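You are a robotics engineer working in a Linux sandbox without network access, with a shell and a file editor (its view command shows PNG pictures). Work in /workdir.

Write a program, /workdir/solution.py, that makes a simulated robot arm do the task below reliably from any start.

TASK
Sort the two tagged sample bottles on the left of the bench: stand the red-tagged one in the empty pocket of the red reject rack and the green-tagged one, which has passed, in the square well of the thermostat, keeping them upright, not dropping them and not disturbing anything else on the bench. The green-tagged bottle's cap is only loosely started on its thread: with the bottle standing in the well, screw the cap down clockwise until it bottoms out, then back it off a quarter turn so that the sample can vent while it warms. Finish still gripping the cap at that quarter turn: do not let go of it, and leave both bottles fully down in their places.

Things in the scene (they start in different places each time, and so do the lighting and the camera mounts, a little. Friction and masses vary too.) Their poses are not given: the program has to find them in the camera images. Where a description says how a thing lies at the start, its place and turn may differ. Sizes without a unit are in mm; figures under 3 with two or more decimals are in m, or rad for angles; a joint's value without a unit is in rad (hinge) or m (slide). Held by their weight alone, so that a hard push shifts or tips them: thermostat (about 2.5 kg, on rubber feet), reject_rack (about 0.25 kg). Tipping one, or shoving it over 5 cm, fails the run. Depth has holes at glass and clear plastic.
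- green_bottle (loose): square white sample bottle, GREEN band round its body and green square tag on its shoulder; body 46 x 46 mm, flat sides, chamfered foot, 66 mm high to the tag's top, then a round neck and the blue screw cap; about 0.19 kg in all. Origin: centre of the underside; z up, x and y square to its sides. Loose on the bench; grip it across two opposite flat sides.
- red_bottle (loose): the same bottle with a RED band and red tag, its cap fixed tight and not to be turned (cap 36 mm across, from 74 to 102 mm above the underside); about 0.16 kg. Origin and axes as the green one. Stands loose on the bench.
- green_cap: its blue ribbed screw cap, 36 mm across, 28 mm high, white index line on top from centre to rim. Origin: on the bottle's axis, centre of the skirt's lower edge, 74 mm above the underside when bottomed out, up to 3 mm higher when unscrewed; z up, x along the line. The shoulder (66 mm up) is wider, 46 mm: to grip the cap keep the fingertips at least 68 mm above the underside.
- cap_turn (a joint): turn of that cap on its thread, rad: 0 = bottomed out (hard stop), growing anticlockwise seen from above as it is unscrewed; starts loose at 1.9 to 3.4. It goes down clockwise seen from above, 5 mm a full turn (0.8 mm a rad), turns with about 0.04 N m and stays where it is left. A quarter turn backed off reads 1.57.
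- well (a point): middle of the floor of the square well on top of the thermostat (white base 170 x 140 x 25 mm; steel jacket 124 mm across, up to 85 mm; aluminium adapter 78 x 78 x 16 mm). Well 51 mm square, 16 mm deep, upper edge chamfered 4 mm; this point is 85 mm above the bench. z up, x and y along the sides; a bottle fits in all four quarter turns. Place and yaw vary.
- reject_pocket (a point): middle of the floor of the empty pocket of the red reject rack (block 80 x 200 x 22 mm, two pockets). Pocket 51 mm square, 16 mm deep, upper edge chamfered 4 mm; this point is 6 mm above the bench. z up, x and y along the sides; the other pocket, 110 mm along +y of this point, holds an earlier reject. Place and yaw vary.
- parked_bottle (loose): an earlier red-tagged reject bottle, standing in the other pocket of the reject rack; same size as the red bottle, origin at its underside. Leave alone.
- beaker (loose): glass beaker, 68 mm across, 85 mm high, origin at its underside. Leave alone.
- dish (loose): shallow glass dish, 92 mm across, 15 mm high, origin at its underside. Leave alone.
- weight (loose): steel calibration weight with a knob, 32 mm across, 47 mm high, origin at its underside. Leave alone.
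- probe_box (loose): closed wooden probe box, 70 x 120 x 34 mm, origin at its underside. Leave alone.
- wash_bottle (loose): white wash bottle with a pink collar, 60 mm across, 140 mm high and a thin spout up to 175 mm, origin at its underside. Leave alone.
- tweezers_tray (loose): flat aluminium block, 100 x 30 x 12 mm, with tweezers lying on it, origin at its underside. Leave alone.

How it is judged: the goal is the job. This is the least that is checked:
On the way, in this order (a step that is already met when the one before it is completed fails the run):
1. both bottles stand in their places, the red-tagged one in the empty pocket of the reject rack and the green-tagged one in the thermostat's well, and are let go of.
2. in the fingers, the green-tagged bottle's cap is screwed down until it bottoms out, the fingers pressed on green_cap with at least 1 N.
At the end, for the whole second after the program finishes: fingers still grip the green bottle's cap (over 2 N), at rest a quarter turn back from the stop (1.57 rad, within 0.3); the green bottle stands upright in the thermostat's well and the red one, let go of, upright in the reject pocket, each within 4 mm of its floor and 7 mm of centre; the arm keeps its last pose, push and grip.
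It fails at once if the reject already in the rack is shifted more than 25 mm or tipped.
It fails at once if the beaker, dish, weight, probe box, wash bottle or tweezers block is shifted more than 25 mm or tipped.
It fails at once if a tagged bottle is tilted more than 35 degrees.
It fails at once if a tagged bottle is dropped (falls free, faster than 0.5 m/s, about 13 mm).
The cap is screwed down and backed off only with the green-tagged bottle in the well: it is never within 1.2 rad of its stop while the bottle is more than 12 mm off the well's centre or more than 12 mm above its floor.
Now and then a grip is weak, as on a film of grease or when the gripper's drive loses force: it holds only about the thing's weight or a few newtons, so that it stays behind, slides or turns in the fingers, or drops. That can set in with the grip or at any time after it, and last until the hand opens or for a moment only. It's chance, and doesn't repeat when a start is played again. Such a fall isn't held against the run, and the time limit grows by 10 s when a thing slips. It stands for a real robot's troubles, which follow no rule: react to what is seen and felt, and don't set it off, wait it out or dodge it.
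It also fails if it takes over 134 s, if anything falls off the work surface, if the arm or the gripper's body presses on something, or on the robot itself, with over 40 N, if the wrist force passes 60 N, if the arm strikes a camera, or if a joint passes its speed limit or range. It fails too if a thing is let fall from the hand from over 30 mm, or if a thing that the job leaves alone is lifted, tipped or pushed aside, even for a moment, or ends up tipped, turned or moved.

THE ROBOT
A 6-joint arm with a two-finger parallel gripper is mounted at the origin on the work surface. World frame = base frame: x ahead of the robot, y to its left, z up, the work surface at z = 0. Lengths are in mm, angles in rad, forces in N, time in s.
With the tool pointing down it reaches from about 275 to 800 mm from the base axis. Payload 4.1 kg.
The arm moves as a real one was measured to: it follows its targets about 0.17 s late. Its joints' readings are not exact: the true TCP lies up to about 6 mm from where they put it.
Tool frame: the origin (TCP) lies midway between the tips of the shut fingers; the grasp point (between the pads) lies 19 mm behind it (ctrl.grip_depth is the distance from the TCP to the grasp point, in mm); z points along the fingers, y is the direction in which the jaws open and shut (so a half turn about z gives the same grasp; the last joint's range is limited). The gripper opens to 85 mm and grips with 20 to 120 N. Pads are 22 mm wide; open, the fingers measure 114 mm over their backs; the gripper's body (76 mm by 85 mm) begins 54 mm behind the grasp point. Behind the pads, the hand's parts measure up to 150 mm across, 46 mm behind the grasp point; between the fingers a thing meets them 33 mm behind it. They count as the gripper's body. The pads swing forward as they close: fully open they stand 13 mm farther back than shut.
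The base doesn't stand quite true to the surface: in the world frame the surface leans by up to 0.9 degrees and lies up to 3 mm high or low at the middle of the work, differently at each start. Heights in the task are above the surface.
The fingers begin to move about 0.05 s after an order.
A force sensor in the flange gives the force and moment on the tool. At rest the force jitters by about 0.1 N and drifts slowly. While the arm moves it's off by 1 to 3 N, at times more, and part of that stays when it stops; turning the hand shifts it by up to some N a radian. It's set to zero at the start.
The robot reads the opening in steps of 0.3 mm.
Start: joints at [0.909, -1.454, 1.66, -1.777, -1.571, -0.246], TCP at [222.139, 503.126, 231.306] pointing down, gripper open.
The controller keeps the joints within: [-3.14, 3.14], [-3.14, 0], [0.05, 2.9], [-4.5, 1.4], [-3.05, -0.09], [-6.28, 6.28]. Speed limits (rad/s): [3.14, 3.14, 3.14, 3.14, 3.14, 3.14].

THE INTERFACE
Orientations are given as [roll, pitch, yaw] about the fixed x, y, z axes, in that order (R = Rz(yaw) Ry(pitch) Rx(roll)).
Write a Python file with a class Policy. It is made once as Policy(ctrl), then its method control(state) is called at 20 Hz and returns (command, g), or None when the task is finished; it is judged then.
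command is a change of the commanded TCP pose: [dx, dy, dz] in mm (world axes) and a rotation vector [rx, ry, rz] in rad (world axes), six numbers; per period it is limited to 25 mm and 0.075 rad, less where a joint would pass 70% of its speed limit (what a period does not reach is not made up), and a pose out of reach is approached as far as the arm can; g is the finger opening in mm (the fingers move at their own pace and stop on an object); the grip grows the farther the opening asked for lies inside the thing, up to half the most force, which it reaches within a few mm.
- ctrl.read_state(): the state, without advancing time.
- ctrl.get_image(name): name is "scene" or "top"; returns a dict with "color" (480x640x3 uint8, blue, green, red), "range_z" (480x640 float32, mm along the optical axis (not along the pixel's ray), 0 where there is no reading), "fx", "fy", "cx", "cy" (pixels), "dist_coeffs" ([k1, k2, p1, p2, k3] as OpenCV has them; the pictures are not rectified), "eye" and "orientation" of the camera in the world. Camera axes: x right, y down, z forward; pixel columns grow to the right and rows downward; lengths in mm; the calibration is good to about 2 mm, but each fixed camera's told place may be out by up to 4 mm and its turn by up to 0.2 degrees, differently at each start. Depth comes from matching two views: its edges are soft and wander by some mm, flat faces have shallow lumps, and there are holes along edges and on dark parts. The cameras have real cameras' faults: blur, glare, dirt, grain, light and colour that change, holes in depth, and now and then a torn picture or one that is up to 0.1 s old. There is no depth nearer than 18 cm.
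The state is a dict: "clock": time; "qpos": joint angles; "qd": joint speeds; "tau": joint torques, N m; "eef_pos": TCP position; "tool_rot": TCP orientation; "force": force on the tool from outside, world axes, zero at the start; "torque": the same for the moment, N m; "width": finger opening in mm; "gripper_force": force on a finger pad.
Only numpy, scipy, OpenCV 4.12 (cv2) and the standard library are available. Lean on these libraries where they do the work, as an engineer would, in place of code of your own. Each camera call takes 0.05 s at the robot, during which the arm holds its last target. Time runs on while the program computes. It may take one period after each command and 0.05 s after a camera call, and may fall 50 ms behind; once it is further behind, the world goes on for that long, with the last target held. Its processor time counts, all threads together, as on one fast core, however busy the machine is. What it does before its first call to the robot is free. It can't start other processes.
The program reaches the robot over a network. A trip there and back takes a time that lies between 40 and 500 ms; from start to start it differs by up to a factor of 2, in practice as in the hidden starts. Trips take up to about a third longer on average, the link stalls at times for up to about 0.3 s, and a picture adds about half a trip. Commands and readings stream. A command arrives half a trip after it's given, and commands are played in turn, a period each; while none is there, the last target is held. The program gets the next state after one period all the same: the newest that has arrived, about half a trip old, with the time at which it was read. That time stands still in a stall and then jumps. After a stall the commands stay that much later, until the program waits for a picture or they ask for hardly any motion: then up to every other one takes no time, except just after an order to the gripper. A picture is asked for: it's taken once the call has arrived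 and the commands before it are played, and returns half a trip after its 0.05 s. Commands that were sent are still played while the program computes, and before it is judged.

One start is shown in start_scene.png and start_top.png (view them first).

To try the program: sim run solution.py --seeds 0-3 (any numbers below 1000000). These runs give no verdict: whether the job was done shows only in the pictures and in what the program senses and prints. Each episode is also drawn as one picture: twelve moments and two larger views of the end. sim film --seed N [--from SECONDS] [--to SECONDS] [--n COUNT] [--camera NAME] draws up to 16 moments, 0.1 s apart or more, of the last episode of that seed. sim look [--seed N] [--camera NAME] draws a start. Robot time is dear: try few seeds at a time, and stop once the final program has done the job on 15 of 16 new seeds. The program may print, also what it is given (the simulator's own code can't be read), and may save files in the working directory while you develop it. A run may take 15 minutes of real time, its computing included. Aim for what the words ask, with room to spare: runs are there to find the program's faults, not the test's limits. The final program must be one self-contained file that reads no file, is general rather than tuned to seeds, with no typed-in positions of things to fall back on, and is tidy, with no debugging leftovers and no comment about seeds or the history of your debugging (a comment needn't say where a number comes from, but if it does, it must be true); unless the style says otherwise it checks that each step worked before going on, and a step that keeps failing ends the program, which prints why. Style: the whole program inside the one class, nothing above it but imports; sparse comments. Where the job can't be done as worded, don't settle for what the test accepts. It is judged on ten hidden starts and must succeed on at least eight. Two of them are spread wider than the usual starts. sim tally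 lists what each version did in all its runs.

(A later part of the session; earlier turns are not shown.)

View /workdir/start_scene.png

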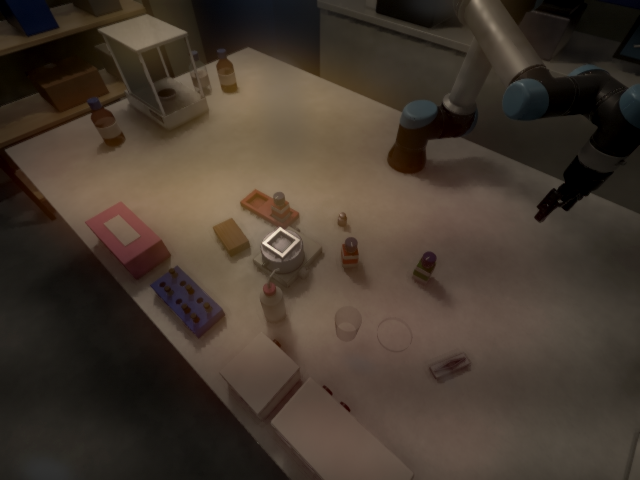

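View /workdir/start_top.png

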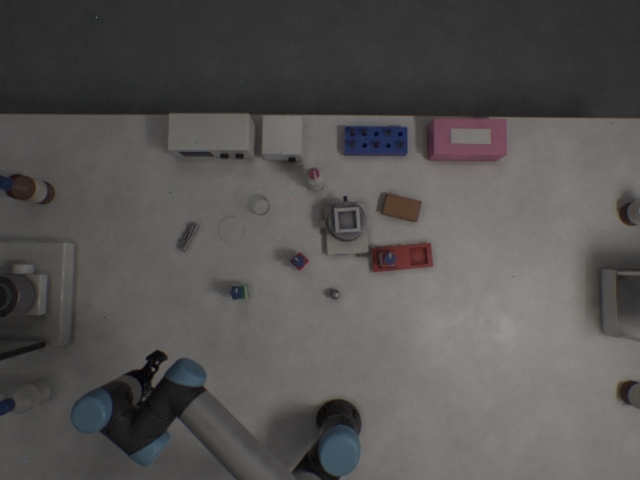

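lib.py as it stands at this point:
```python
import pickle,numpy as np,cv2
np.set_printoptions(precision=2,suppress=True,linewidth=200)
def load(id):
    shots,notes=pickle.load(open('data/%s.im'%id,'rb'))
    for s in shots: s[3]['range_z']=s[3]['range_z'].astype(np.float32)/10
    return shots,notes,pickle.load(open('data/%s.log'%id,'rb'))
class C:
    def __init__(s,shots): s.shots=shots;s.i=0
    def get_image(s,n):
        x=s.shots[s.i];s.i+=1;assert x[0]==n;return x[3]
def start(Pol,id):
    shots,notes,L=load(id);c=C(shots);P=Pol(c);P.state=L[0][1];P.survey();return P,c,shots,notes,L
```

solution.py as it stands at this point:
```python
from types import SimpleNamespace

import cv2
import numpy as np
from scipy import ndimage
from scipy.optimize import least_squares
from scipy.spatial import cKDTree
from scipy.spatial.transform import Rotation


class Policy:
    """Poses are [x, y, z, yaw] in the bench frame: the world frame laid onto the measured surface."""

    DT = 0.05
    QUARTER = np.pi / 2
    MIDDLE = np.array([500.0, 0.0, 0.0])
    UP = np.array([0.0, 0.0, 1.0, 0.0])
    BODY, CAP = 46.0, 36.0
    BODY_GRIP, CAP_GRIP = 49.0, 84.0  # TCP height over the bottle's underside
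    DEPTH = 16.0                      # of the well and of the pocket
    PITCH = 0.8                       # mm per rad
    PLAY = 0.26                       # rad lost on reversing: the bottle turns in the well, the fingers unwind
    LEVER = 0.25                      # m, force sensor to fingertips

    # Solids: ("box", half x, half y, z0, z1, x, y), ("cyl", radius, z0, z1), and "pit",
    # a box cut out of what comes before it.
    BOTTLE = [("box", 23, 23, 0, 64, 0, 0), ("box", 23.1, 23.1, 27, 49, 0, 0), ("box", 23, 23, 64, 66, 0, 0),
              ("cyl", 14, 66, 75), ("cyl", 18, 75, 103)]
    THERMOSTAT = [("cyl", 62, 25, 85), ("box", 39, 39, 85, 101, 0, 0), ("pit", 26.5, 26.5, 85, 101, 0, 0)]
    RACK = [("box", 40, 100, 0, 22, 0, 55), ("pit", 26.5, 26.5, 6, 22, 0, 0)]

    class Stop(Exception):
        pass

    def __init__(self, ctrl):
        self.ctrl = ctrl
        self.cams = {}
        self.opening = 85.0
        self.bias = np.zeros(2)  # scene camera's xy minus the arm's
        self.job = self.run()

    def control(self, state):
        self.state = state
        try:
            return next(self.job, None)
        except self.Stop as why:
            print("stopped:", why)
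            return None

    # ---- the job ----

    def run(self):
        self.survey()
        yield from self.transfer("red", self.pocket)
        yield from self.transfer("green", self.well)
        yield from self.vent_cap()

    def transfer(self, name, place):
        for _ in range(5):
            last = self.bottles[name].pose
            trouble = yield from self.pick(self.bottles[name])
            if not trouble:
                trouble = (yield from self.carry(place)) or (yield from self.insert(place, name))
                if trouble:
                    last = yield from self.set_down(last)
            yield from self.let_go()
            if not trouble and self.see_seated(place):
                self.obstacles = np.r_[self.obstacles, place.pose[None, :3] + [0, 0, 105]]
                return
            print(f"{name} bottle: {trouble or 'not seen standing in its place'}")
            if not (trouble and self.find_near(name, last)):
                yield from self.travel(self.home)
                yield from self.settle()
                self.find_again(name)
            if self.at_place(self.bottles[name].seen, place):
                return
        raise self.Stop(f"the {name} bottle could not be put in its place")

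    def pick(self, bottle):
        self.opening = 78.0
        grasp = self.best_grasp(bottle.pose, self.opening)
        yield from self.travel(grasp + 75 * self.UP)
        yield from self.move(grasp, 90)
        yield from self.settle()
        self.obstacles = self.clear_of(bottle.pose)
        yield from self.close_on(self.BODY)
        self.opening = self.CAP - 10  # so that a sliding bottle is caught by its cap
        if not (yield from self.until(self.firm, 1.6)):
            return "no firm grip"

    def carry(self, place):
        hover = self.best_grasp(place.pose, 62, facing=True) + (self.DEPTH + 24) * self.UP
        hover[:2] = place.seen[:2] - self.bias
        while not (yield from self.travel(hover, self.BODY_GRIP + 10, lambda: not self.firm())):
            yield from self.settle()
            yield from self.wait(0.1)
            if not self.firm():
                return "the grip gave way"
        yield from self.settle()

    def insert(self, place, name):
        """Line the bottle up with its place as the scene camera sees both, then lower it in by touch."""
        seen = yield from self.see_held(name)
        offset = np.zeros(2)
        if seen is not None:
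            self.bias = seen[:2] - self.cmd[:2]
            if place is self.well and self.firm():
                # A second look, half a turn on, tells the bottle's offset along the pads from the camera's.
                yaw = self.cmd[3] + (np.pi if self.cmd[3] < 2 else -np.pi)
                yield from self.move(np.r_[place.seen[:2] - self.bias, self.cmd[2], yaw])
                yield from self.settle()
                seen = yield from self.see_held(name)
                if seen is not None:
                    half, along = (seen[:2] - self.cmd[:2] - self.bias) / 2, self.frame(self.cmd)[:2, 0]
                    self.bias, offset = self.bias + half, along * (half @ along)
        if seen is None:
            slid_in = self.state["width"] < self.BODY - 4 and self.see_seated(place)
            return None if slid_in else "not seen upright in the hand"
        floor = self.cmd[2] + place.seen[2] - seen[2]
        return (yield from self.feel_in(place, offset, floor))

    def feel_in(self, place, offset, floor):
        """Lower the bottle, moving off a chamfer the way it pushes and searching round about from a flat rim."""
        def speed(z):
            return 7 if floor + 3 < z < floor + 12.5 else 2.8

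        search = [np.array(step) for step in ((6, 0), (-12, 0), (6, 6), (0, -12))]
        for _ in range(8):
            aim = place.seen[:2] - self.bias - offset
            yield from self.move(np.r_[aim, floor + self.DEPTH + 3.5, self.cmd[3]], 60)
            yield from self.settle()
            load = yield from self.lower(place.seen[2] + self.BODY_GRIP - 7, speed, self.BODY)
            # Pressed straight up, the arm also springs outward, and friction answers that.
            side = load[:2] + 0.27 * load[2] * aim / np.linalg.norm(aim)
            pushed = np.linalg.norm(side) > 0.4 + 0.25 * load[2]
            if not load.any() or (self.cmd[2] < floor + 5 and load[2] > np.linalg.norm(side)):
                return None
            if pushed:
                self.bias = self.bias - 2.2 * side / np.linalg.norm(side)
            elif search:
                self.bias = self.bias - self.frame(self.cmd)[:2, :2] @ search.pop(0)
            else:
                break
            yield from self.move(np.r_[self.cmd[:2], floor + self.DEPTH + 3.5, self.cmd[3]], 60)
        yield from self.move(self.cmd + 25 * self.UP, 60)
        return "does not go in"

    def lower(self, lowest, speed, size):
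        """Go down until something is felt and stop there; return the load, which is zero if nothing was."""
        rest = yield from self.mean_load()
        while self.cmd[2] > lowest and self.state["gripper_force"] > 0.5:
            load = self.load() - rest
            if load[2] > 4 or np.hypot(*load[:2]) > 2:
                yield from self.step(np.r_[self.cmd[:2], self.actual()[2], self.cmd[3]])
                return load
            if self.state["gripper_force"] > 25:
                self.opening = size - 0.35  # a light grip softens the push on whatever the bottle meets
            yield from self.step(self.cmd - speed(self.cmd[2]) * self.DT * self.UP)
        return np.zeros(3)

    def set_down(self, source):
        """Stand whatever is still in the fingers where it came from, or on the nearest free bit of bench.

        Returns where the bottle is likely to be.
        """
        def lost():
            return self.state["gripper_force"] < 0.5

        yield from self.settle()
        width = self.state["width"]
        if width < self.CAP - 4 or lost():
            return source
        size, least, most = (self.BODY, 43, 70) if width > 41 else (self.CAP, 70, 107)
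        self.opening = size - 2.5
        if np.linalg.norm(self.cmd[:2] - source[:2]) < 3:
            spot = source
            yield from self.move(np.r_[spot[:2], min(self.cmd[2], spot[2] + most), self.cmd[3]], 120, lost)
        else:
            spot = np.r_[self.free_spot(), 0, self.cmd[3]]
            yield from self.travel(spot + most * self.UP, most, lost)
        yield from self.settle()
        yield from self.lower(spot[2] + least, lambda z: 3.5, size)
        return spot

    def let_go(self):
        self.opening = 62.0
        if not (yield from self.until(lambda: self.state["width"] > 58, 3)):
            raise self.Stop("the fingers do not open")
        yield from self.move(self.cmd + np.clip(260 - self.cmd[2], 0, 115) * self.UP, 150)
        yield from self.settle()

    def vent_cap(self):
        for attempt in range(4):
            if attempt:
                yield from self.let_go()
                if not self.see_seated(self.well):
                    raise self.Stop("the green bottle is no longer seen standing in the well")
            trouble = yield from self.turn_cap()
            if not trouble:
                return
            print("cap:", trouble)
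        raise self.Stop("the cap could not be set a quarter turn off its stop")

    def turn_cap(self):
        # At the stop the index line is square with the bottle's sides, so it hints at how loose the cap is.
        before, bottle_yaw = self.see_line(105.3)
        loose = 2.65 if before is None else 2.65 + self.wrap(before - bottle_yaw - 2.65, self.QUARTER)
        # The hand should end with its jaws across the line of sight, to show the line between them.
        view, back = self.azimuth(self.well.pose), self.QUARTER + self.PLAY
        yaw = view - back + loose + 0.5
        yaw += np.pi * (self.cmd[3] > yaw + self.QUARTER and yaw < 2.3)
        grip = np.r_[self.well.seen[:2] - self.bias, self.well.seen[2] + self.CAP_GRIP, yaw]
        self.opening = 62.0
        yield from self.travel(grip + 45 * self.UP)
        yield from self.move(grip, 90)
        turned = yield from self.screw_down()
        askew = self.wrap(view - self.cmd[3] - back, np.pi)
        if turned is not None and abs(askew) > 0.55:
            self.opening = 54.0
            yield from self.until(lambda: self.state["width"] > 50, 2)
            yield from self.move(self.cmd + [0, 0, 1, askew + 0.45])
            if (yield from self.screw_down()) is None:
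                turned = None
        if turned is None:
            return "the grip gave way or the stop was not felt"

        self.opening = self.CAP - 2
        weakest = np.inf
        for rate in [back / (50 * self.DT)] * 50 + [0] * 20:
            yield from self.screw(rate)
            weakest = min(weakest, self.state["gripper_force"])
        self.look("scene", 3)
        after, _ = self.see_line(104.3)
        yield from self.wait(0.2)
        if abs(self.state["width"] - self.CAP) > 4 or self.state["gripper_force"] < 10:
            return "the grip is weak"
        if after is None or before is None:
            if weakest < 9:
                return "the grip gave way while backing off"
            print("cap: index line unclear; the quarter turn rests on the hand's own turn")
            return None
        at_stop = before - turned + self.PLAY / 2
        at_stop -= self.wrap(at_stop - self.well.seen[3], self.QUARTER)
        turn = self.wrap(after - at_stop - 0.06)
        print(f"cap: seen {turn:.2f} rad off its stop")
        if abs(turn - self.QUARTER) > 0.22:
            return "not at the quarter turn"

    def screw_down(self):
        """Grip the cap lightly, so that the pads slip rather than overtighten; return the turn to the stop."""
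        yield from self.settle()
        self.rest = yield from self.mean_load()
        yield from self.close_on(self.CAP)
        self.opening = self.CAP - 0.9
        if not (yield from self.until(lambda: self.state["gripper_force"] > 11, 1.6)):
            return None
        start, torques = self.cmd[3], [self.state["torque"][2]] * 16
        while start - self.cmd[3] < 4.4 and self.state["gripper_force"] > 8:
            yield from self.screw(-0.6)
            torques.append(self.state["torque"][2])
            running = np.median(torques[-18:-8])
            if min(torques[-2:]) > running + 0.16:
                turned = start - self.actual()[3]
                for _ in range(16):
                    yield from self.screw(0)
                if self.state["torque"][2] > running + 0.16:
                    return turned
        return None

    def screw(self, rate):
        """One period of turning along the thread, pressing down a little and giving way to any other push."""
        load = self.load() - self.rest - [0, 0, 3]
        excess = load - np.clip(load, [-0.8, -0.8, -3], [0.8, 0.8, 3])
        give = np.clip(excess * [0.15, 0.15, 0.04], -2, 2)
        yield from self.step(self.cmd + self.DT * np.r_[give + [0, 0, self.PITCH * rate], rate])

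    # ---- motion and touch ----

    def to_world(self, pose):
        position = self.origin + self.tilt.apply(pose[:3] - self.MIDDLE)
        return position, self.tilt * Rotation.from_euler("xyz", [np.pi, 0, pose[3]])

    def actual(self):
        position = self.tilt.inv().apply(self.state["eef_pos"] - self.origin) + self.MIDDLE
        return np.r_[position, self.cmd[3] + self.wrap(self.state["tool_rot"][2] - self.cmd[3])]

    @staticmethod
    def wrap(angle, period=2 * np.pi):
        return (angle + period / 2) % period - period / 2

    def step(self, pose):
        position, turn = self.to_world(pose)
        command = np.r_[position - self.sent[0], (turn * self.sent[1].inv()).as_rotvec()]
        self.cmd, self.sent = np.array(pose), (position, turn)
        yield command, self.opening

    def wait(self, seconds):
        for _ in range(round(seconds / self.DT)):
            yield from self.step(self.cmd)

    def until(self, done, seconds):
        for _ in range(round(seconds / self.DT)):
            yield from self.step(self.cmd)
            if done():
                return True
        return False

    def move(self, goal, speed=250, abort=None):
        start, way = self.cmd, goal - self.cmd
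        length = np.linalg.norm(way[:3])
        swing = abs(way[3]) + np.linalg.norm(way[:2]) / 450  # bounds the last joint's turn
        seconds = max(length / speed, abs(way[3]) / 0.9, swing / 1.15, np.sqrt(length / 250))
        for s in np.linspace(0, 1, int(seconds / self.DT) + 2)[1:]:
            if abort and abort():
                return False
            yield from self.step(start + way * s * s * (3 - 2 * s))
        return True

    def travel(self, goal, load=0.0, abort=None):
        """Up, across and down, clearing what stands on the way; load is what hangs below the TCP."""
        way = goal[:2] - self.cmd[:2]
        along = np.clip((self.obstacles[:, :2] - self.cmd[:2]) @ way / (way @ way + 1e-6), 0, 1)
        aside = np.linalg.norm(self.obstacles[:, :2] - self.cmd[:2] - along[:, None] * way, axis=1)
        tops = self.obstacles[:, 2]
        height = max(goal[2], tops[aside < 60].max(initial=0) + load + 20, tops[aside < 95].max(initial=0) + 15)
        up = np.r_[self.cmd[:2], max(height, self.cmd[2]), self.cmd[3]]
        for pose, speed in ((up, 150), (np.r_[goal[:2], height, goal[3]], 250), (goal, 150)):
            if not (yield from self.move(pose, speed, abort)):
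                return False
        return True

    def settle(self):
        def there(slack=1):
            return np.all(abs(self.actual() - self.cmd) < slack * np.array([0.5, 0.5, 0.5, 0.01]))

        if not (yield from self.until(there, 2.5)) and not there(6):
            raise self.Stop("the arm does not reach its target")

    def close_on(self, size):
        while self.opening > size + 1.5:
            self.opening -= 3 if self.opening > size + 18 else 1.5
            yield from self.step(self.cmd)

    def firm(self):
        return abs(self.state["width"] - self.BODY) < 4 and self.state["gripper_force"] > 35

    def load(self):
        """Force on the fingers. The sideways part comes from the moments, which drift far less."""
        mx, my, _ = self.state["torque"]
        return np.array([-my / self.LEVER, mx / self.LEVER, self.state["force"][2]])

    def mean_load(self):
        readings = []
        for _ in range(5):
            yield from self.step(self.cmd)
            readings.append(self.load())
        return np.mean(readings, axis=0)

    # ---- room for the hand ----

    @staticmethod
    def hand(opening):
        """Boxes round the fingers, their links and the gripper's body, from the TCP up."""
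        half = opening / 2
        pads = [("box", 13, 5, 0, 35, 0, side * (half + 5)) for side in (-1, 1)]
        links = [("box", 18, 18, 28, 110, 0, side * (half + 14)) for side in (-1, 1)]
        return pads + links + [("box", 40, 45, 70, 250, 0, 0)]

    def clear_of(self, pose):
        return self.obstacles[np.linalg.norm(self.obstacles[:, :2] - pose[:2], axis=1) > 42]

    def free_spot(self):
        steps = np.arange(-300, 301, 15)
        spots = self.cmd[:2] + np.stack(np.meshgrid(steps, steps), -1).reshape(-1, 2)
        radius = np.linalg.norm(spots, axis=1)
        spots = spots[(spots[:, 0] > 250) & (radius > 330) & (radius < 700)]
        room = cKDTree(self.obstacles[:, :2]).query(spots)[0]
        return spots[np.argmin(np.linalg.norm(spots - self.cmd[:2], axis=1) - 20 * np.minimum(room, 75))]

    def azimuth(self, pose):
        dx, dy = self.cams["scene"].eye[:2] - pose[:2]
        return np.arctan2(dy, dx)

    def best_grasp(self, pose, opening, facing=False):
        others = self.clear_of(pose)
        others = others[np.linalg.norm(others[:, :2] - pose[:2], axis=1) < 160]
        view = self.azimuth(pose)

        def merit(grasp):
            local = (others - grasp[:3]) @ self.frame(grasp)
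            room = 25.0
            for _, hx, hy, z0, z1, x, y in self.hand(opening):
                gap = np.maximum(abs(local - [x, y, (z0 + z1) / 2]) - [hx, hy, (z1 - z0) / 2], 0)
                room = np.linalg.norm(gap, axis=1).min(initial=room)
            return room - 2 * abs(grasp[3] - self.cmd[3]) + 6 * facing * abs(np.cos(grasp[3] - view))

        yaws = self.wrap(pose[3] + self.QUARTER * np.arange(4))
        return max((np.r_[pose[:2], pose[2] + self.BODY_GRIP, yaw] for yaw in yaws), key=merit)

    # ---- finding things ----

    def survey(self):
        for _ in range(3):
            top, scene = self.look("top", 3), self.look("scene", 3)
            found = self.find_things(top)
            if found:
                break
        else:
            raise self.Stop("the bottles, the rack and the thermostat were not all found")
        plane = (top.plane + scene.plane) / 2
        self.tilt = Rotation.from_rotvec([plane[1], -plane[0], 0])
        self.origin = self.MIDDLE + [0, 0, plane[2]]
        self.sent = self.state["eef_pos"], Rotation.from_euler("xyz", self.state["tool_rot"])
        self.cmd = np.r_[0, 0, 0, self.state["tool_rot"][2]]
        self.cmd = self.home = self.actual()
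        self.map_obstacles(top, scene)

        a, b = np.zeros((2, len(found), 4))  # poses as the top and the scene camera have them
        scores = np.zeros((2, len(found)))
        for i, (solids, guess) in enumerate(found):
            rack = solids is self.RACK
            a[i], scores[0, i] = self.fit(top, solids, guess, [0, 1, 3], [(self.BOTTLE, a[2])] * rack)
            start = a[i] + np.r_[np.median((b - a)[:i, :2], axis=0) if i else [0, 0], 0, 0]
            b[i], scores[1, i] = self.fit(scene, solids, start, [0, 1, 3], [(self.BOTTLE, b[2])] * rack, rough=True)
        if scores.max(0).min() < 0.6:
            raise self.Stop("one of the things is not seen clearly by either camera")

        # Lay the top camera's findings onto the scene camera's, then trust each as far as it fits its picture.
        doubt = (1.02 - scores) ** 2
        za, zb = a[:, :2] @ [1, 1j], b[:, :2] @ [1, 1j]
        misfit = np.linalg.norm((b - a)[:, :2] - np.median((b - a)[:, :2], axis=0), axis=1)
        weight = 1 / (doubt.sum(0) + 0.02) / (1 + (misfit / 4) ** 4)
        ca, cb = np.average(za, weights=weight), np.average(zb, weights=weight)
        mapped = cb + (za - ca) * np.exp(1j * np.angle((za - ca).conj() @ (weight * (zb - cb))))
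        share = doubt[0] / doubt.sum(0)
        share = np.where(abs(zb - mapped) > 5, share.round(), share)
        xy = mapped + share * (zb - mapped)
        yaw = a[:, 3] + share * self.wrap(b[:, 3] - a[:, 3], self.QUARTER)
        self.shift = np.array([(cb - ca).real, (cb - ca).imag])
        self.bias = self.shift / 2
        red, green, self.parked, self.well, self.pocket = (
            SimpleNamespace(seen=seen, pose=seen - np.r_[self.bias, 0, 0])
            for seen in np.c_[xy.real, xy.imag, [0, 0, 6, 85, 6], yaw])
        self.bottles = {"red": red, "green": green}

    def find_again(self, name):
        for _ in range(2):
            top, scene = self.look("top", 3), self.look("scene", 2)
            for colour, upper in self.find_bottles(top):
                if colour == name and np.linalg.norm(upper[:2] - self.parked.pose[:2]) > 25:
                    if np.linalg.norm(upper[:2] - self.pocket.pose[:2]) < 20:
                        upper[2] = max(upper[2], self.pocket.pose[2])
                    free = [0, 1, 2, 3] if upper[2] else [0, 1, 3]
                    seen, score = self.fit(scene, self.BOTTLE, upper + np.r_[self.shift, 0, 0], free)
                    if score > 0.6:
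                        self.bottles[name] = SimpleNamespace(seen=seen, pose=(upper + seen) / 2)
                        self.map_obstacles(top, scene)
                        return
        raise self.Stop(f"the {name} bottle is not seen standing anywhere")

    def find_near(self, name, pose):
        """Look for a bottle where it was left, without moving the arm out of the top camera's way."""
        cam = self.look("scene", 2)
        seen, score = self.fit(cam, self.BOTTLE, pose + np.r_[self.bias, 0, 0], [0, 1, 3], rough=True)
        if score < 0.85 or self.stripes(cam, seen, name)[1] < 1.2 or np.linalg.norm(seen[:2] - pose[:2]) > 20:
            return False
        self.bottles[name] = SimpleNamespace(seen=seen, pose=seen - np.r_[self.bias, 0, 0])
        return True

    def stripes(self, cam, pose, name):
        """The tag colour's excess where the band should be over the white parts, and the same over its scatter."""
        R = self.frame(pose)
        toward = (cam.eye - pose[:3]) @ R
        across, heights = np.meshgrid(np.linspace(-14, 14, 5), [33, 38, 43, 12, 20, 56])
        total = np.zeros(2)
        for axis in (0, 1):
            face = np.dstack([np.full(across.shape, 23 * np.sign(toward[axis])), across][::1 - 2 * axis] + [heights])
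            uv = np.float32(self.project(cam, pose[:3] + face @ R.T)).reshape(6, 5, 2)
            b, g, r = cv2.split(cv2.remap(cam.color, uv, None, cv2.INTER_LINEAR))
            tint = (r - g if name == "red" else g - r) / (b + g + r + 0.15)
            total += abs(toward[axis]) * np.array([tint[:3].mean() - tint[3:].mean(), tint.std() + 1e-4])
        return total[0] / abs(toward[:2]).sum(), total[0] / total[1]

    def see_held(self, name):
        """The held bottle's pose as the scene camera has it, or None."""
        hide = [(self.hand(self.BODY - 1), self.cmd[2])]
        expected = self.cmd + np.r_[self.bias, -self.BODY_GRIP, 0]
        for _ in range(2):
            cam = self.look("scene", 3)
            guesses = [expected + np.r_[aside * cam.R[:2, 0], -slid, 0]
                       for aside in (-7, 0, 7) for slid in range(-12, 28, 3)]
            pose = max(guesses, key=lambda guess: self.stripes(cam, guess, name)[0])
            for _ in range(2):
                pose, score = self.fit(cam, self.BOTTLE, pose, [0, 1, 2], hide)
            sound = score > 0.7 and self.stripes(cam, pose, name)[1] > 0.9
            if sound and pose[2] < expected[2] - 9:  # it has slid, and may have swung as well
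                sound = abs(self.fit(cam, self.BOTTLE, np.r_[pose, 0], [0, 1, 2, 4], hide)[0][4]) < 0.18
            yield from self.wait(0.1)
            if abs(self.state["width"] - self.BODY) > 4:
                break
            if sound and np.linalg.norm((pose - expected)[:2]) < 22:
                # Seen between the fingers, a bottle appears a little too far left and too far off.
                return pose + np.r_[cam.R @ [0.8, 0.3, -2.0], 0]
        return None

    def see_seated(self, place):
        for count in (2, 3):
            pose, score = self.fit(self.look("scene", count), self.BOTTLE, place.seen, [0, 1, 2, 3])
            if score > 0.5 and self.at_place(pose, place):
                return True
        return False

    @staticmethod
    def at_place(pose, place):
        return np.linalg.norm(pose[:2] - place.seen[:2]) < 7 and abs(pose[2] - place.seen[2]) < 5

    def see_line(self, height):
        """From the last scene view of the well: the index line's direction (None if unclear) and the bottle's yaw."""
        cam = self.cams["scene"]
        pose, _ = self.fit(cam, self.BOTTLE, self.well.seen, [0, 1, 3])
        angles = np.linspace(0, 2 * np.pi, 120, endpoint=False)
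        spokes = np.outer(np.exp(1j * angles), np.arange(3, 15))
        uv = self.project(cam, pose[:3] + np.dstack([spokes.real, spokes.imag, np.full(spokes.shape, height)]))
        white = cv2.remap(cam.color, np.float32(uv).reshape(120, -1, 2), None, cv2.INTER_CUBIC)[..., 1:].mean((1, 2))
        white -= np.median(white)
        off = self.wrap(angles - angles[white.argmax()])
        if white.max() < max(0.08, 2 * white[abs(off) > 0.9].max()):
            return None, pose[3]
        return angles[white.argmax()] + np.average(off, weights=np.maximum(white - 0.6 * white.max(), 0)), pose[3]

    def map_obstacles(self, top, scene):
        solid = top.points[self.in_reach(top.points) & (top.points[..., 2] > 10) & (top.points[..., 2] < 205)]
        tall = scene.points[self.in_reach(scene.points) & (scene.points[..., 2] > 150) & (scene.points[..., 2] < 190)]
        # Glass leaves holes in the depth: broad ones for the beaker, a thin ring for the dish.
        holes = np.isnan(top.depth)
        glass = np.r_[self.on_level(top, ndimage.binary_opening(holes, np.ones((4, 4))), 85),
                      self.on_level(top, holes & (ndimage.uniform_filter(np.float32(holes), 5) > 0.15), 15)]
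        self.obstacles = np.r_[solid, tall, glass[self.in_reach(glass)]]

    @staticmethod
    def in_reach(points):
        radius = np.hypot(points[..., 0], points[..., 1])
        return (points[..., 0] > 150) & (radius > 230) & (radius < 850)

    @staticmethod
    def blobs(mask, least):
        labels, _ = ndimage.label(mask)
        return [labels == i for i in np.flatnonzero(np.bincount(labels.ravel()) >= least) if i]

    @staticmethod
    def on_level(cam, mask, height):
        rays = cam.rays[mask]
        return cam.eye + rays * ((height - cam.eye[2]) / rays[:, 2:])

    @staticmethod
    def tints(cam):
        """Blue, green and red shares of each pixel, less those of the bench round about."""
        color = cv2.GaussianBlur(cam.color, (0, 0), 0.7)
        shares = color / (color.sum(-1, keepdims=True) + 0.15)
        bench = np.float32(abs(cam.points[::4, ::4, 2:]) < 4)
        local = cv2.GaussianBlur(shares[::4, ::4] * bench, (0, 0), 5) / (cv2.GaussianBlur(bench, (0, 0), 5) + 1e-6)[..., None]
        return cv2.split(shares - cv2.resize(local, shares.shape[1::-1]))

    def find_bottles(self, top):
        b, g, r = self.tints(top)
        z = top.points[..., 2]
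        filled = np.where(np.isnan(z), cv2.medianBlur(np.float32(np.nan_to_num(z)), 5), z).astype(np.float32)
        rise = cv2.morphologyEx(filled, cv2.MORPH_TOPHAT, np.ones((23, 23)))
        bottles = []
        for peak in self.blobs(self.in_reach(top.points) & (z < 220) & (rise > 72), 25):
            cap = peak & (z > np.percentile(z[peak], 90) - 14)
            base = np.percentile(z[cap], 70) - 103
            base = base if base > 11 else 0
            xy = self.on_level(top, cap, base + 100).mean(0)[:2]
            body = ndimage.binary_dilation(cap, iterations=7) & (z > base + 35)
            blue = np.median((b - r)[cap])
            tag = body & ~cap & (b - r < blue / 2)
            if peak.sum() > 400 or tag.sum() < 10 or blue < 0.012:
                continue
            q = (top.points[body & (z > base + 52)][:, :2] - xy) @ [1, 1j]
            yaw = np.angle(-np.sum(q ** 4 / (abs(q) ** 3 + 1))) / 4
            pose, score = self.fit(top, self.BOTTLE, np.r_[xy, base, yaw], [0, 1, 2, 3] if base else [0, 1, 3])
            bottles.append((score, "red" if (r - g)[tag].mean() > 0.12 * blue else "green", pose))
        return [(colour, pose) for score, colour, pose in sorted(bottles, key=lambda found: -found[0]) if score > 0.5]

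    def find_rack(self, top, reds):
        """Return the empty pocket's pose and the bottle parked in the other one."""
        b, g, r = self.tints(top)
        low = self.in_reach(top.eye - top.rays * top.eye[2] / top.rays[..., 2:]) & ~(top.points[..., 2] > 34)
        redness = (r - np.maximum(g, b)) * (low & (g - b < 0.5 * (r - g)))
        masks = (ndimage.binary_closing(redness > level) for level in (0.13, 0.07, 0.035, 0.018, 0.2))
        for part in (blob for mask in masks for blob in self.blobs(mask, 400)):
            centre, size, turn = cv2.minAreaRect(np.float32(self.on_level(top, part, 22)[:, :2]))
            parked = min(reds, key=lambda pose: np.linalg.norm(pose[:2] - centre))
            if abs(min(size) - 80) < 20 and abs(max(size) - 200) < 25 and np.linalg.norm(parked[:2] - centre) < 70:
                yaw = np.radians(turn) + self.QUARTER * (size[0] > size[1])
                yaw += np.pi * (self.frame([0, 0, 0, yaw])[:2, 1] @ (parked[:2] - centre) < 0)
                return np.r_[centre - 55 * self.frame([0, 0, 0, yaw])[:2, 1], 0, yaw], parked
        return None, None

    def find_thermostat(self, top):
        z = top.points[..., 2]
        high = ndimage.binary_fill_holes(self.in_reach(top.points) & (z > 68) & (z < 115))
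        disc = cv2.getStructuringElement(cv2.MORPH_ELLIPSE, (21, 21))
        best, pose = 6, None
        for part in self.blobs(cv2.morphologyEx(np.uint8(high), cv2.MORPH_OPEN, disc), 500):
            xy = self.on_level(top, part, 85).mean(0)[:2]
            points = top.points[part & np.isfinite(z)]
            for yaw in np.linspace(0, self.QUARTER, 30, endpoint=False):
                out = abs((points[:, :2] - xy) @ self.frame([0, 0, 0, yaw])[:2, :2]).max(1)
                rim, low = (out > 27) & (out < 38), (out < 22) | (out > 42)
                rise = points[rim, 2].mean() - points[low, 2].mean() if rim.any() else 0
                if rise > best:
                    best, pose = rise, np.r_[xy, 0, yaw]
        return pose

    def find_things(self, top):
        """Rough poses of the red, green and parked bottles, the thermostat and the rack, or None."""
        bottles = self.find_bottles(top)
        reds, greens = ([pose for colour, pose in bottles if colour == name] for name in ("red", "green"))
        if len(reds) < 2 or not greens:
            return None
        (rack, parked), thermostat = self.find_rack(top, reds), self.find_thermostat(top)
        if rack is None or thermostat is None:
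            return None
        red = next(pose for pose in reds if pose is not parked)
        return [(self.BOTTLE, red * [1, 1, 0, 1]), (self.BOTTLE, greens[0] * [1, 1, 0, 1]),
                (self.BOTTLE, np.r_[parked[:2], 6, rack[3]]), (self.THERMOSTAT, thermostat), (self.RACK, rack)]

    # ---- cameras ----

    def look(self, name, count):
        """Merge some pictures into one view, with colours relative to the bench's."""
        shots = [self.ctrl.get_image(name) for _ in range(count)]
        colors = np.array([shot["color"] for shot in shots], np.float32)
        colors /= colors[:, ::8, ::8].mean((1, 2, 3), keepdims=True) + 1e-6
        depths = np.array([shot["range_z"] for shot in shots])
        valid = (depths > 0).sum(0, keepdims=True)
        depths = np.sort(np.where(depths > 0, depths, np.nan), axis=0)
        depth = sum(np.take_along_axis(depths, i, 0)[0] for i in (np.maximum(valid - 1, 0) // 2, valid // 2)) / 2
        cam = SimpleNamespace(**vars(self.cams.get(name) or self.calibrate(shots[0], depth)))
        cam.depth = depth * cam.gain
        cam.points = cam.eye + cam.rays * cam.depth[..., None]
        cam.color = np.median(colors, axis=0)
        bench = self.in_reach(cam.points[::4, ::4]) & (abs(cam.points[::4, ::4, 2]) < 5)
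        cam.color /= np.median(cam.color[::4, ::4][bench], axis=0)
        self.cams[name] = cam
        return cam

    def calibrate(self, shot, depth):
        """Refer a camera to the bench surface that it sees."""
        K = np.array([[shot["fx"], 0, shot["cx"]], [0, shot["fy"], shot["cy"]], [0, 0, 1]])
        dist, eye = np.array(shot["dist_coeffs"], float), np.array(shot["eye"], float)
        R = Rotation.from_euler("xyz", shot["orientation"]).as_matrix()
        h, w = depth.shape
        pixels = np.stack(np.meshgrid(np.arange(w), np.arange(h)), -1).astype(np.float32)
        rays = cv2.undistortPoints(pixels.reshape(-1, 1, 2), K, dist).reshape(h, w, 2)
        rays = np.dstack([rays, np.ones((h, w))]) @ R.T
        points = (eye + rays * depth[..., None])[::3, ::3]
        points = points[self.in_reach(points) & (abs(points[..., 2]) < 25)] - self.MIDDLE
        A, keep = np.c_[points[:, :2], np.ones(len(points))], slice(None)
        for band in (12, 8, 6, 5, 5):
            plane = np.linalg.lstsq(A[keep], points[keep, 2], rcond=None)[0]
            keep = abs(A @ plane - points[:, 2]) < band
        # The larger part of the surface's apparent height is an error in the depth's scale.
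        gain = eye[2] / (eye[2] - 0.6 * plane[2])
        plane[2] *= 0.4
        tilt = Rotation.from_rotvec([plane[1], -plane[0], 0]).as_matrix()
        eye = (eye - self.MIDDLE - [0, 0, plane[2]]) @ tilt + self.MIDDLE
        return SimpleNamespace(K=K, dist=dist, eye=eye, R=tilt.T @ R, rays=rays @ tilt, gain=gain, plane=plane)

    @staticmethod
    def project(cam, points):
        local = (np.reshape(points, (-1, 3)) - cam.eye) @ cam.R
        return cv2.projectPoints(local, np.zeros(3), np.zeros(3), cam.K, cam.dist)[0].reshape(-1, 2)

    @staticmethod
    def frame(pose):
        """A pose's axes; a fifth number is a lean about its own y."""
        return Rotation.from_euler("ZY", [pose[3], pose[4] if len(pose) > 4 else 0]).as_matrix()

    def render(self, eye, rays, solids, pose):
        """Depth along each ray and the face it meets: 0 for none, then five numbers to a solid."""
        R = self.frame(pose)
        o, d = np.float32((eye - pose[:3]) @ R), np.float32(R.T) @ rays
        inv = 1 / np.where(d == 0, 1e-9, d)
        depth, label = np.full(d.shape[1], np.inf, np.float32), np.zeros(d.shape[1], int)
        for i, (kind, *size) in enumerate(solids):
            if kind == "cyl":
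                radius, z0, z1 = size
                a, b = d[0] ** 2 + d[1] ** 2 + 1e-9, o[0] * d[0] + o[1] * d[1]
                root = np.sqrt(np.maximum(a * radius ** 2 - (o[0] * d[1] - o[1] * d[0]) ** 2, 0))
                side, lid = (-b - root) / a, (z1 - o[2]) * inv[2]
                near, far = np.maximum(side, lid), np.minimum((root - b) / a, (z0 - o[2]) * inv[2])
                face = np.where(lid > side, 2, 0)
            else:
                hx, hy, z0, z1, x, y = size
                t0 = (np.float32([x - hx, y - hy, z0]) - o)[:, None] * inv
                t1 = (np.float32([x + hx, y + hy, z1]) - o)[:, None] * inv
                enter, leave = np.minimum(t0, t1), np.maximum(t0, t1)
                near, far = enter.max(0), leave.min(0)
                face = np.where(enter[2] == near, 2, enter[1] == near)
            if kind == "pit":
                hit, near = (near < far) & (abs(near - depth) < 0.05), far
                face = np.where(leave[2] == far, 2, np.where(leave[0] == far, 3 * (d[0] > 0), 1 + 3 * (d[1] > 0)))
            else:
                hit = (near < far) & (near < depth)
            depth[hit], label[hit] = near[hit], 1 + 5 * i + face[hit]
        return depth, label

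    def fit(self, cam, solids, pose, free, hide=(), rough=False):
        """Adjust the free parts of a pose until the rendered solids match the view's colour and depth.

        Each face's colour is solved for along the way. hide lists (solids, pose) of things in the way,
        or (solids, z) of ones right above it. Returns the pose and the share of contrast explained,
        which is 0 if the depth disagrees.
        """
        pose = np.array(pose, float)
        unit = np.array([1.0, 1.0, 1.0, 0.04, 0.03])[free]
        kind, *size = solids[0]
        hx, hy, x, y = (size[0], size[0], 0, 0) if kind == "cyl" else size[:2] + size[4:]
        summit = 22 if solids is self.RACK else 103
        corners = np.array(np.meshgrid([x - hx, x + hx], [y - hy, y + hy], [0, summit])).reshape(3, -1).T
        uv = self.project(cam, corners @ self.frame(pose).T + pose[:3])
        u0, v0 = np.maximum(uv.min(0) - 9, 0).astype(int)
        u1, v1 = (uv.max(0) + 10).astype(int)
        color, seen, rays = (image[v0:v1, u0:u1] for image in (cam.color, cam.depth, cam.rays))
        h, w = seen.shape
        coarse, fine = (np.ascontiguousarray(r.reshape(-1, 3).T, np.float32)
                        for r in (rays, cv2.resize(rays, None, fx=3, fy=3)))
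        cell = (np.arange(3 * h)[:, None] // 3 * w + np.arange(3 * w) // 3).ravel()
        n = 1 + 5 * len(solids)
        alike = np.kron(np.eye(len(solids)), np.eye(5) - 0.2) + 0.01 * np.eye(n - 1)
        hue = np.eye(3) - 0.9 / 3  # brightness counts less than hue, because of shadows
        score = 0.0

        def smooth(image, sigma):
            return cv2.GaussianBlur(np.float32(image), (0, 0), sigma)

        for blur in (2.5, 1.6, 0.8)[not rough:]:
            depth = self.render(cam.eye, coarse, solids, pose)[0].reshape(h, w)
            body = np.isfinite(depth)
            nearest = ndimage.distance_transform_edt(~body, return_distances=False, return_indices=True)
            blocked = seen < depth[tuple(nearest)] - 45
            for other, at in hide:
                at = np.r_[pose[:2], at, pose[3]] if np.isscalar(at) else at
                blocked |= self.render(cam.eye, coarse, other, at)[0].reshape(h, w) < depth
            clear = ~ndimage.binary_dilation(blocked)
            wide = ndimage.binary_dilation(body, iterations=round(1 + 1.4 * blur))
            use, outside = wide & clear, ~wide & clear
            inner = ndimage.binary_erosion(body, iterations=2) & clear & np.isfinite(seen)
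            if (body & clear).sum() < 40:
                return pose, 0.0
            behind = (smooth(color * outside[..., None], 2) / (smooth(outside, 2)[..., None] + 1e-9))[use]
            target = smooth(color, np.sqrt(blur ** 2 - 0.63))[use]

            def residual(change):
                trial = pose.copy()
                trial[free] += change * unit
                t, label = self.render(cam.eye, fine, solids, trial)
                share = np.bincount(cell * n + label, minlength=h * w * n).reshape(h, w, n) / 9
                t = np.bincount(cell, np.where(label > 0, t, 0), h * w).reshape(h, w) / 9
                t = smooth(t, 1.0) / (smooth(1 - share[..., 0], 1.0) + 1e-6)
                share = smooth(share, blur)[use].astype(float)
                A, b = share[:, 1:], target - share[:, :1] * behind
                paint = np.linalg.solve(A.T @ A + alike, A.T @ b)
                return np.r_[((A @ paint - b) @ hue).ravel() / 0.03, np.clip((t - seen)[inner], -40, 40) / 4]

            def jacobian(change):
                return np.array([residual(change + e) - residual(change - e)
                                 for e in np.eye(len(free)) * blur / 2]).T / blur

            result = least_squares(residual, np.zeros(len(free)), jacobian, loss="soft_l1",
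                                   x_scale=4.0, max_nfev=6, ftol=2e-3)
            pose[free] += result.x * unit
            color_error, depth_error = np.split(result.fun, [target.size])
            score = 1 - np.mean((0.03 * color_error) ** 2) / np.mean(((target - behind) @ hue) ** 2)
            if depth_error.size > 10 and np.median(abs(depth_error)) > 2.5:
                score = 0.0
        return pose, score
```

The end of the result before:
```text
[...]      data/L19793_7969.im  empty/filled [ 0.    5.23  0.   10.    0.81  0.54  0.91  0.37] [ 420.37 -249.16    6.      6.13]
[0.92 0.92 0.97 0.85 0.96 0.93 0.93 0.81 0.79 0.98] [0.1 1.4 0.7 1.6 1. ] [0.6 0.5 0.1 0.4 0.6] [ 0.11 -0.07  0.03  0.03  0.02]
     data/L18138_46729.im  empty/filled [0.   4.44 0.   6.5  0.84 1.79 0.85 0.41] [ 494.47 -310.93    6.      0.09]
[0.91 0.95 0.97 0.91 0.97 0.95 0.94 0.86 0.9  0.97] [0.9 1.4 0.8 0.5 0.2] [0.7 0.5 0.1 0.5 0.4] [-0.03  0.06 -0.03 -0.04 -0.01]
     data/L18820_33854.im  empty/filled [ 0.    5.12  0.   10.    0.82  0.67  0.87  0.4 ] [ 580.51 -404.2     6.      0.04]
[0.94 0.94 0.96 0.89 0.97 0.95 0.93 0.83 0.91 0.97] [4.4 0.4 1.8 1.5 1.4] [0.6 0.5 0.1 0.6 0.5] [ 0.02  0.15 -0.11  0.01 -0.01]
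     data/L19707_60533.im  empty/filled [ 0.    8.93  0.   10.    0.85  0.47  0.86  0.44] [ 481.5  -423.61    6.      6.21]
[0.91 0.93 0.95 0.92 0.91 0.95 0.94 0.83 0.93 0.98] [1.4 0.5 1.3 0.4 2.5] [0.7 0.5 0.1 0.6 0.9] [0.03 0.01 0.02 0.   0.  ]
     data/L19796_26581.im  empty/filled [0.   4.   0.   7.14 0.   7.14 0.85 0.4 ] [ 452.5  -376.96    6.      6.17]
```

```bash
cd /workdir; cat > edit9.py <<'E'
s=open('solution.py').read()
def rep(a,b):
    global s
    assert a in s,a
    s=s.replace(a,b)
a=s.index("    def find_rack");b=s.index("    def find_thermostat")
t=s[a:b].replace("top","cam").replace("return None, None","return None")
s=s[:a]+t+s[b:]
a=s.index("        (rack, parked), thermostat");b=s.index("        red = next(")
s=s[:a]+'''        rack, thermostat = self.find_rack(top, reds) or self.find_rack(scene, reds), self.find_thermostat(top)
        if rack is None or thermostat is None:
            return None
        rack, parked = rack
'''+s[b:]
rep("def find_things(self, top):","def find_things(self, top, scene):");rep("self.find_things(top)","self.find_things(top, scene)")
open('solution.py','w').write(s)
E
python3 edit9.py; export OMP_NUM_THREADS=1 OPENBLAS_NUM_THREADS=1; cat > t19.py <<'E'
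from lib import *
import glob,sys
from solution import Policy
rng=np.random.default_rng(int(sys.argv[1]));X,Y=np.meshgrid(np.arange(640),np.arange(480))
for f in sorted(glob.glob('data/L19*.im'))[int(sys.argv[1])::4]:
    P,c,shots,notes,L=start(Policy,f[5:-3]);T=[*P.bottles.values(),P.well,P.pocket,P.parked];ref=np.array([x.seen for x in T[:4]])
    r=P.find_rack(P.cams['scene'],[P.parked.pose]);print(f,'scene rack',None if r is None else r[0]-P.pocket.seen)
    for cam,i in [('top',k) for k in range(5)]+[('scene',2),('scene',3)]:
        u,v=P.project(P.cams[cam],T[i].seen[:3]+[0,0,20])[0]+rng.normal(0,7,2);al=(.75*np.exp(-((X-u)**2+(Y-v)**2)/2/18**2))[...,None]
        sh=[(s[0],0,0,dict(s[3])) for s in shots[:6]]
        for s in sh:
            if s[0]==cam: im=s[3]['color'];s[3]['color']=np.uint8(im*(1-al)+al*np.median(im[200:300,200:400],axis=(0,1))*.9)
        Q=Policy(C(sh));Q.state=P.state
        try: Q.survey();o=np.array([x.seen for x in (*Q.bottles.values(),Q.well,Q.pocket)]);print('  ',cam,i,np.linalg.norm((o-ref)[:,:2],axis=1),P.wrap((o-ref)[:,3],np.pi/2))
        except Exception as e: print('  ',cam,i,'FAIL',repr(e))
E
for i in 0 1 2 3; do python3 t19.py $i > o$i & done; wait; cat o0 o1 o2 o3
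```

```text
data/L19707_12425.im scene rack None
   top 0 [0.02 0.02 0.02 0.43] [-0.01  0.01  0.   -0.  ]
   top 1 [0.01 0.19 0.03 0.05] [-0.    0.04  0.    0.  ]
   top 2 [0.05 0.03 0.49 0.03] [-0.01  0.01  0.02 -0.  ]
   top 3 [0.22 0.31 0.29 0.26] [-0.    0.01  0.    0.  ]
   top 4 [0.23 0.27 0.2  0.85] [-0.01  0.    0.    0.  ]
   scene 2 [0.06 0.11 0.17 0.52] [-0.   -0.   -0.01 -0.  ]
   scene 3 [0.23 0.25 0.21 1.37] [-0.01 -0.    0.   -0.  ]
data/L19787_27540.im scene rack [ 6.71  6.48 -6.   -0.04]
   top 0 [0.28 0.12 0.08 0.1 ] [-0. -0.  0. -0.]
   top 1 [0.06 0.18 0.01 0.07] [-0. -0.  0. -0.]
   top 2 [0.06 0.14 0.34 0.35] [-0.   -0.    0.01 -0.  ]
   top 3 [0.05 0.06 0.14 0.34] [-0. -0. -0.  0.]
   top 4 [0.19 0.24 0.04 0.77] [-0. -0. -0.  0.]
   scene 2 [0.06 0.05 0.34 0.22] [-0.01 -0.   -0.   -0.  ]
   scene 3 [0.2  0.23 0.17 1.38] [-0.01 -0.   -0.01 -0.  ]
data/L19707_48519.im scene rack [ 4.75  5.53 -6.   -0.  ]
   top 0 [0.23 0.21 0.02 0.26] [ 0.01  0.01 -0.    0.  ]
   top 1 [0.03 0.05 0.1  0.06] [ 0.01 -0.   -0.   -0.  ]
   top 2 [0.19 0.05 0.62 0.29] [0.01 0.   0.01 0.  ]
   top 3 [0.08 0.24 0.05 0.15] [ 0.01  0.   -0.    0.  ]
   top 4 [0.43 0.4  0.25 0.73] [ 0.01 -0.01 -0.   -0.  ]
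   scene 2 [0.01 0.06 0.41 0.2 ] [ 0.    0.   -0.01  0.  ]
   scene 3 [0.09 0.13 0.05 0.43] [ 0. -0. -0.  0.]
data/L19793_7969.im scene rack [ 6.36  6.98 -6.    0.  ]
   top 0 [0.08 0.04 0.12 0.35] [ 0.  0. -0. -0.]
   top 1 [0.03 0.12 0.08 0.4 ] [-0. -0. -0. -0.]
   top 2 [0.06 0.07 0.49 0.52] [-0.  0.  0. -0.]
   top 3 [0.06 0.05 0.03 0.45] [ 0.  0.  0. -0.]
   top 4 [0.12 0.05 0.31 0.43] [ 0. -0. -0. -0.]
   scene 2 [0.03 0.02 0.04 0.4 ] [ 0. -0. -0. -0.]
   scene 3 [0.08 0.07 0.17 3.6 ] [ 0.    0.   -0.   -0.01]
data/L19707_60533.im scene rack [ 4.96  7.87 -6.   -0.01]
   top 0 [1.92 0.03 0.15 0.2 ] [ 0.01 -0.   -0.    0.  ]
   top 1 [0.09 0.12 0.03 0.07] [ 0.    0.01 -0.    0.  ]
   top 2 [0.08 0.18 1.01 0.02] [-0. -0. -0.  0.]
   top 3 [0.06 0.13 0.16 0.47] [ 0.   -0.01  0.   -0.  ]
   top 4 [0.06 0.07 0.03 0.15] [ 0.  0.  0. -0.]
   scene 2 [0.03 0.03 0.66 0.12] [ 0.   -0.01  0.01  0.  ]
   scene 3 [0.11 0.23 0.35 1.71] [ 0. -0.  0.  0.]
data/L19796_26581.im scene rack [ 5.28  7.48 -6.   -0.  ]
   top 0 [0.09 0.03 0.07 0.03] [ 0.01 -0.   -0.   -0.  ]
   top 1 [0.2  0.27 0.05 0.07] [ 0.01 -0.01  0.    0.  ]
   top 2 [0.16 0.16 0.31 0.08] [ 0.01 -0.   -0.    0.  ]
   top 3 [0.05 0.15 0.35 0.22] [ 0.  0. -0.  0.]
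   top 4 [0.13 0.19 0.08 0.13] [-0. -0.  0. -0.]
   scene 2 [0.09 0.05 0.24 0.02] [ 0.  0. -0.  0.]
   scene 3 [0.03 0.08 0.07 0.55] [ 0. -0. -0.  0.]
data/L19707_63076.im scene rack [ 2.31  5.47 -6.   -0.02]
   top 0 [0.04 0.04 0.05 0.11] [-0.  0. -0.  0.]
   top 1 [0.14 0.12 0.05 0.16] [ 0.01  0.01 -0.    0.  ]
   top 2 [0.03 0.13 0.35 0.09] [0.01 0.   0.02 0.  ]
   top 3 [0.23 0.28 0.08 0.47] [ 0.01 -0.   -0.   -0.  ]
   top 4 [0.07 0.21 0.07 0.26] [-0.   -0.   -0.   -0.01]
   scene 2 [0.01 0.02 0.36 0.06] [ 0.   -0.   -0.03  0.  ]
   scene 3 [0.02 0.01 0.02 0.23] [ 0. -0. -0.  0.]
data/L19825_45156.im scene rack [ 3.92 10.13 -6.   -0.  ]
   top 0 [0.08 0.05 0.06 0.04] [-0.   -0.01 -0.   -0.  ]
   top 1 [0.08 0.08 0.02 0.16] [-0.  0. -0. -0.]
   top 2 [0.02 0.06 0.83 0.02] [-0.  0.  0.  0.]
   top 3 [0.07 0.05 0.1  0.16] [-0. -0. -0.  0.]
   top 4 [0.18 0.17 0.2  0.4 ] [-0. -0.  0.  0.]
   scene 2 [0.04 0.06 0.39 0.25] [-0.   -0.01  0.   -0.  ]
   scene 3 [0.07 0.12 0.1  0.59] [-0. -0.  0.  0.]
```

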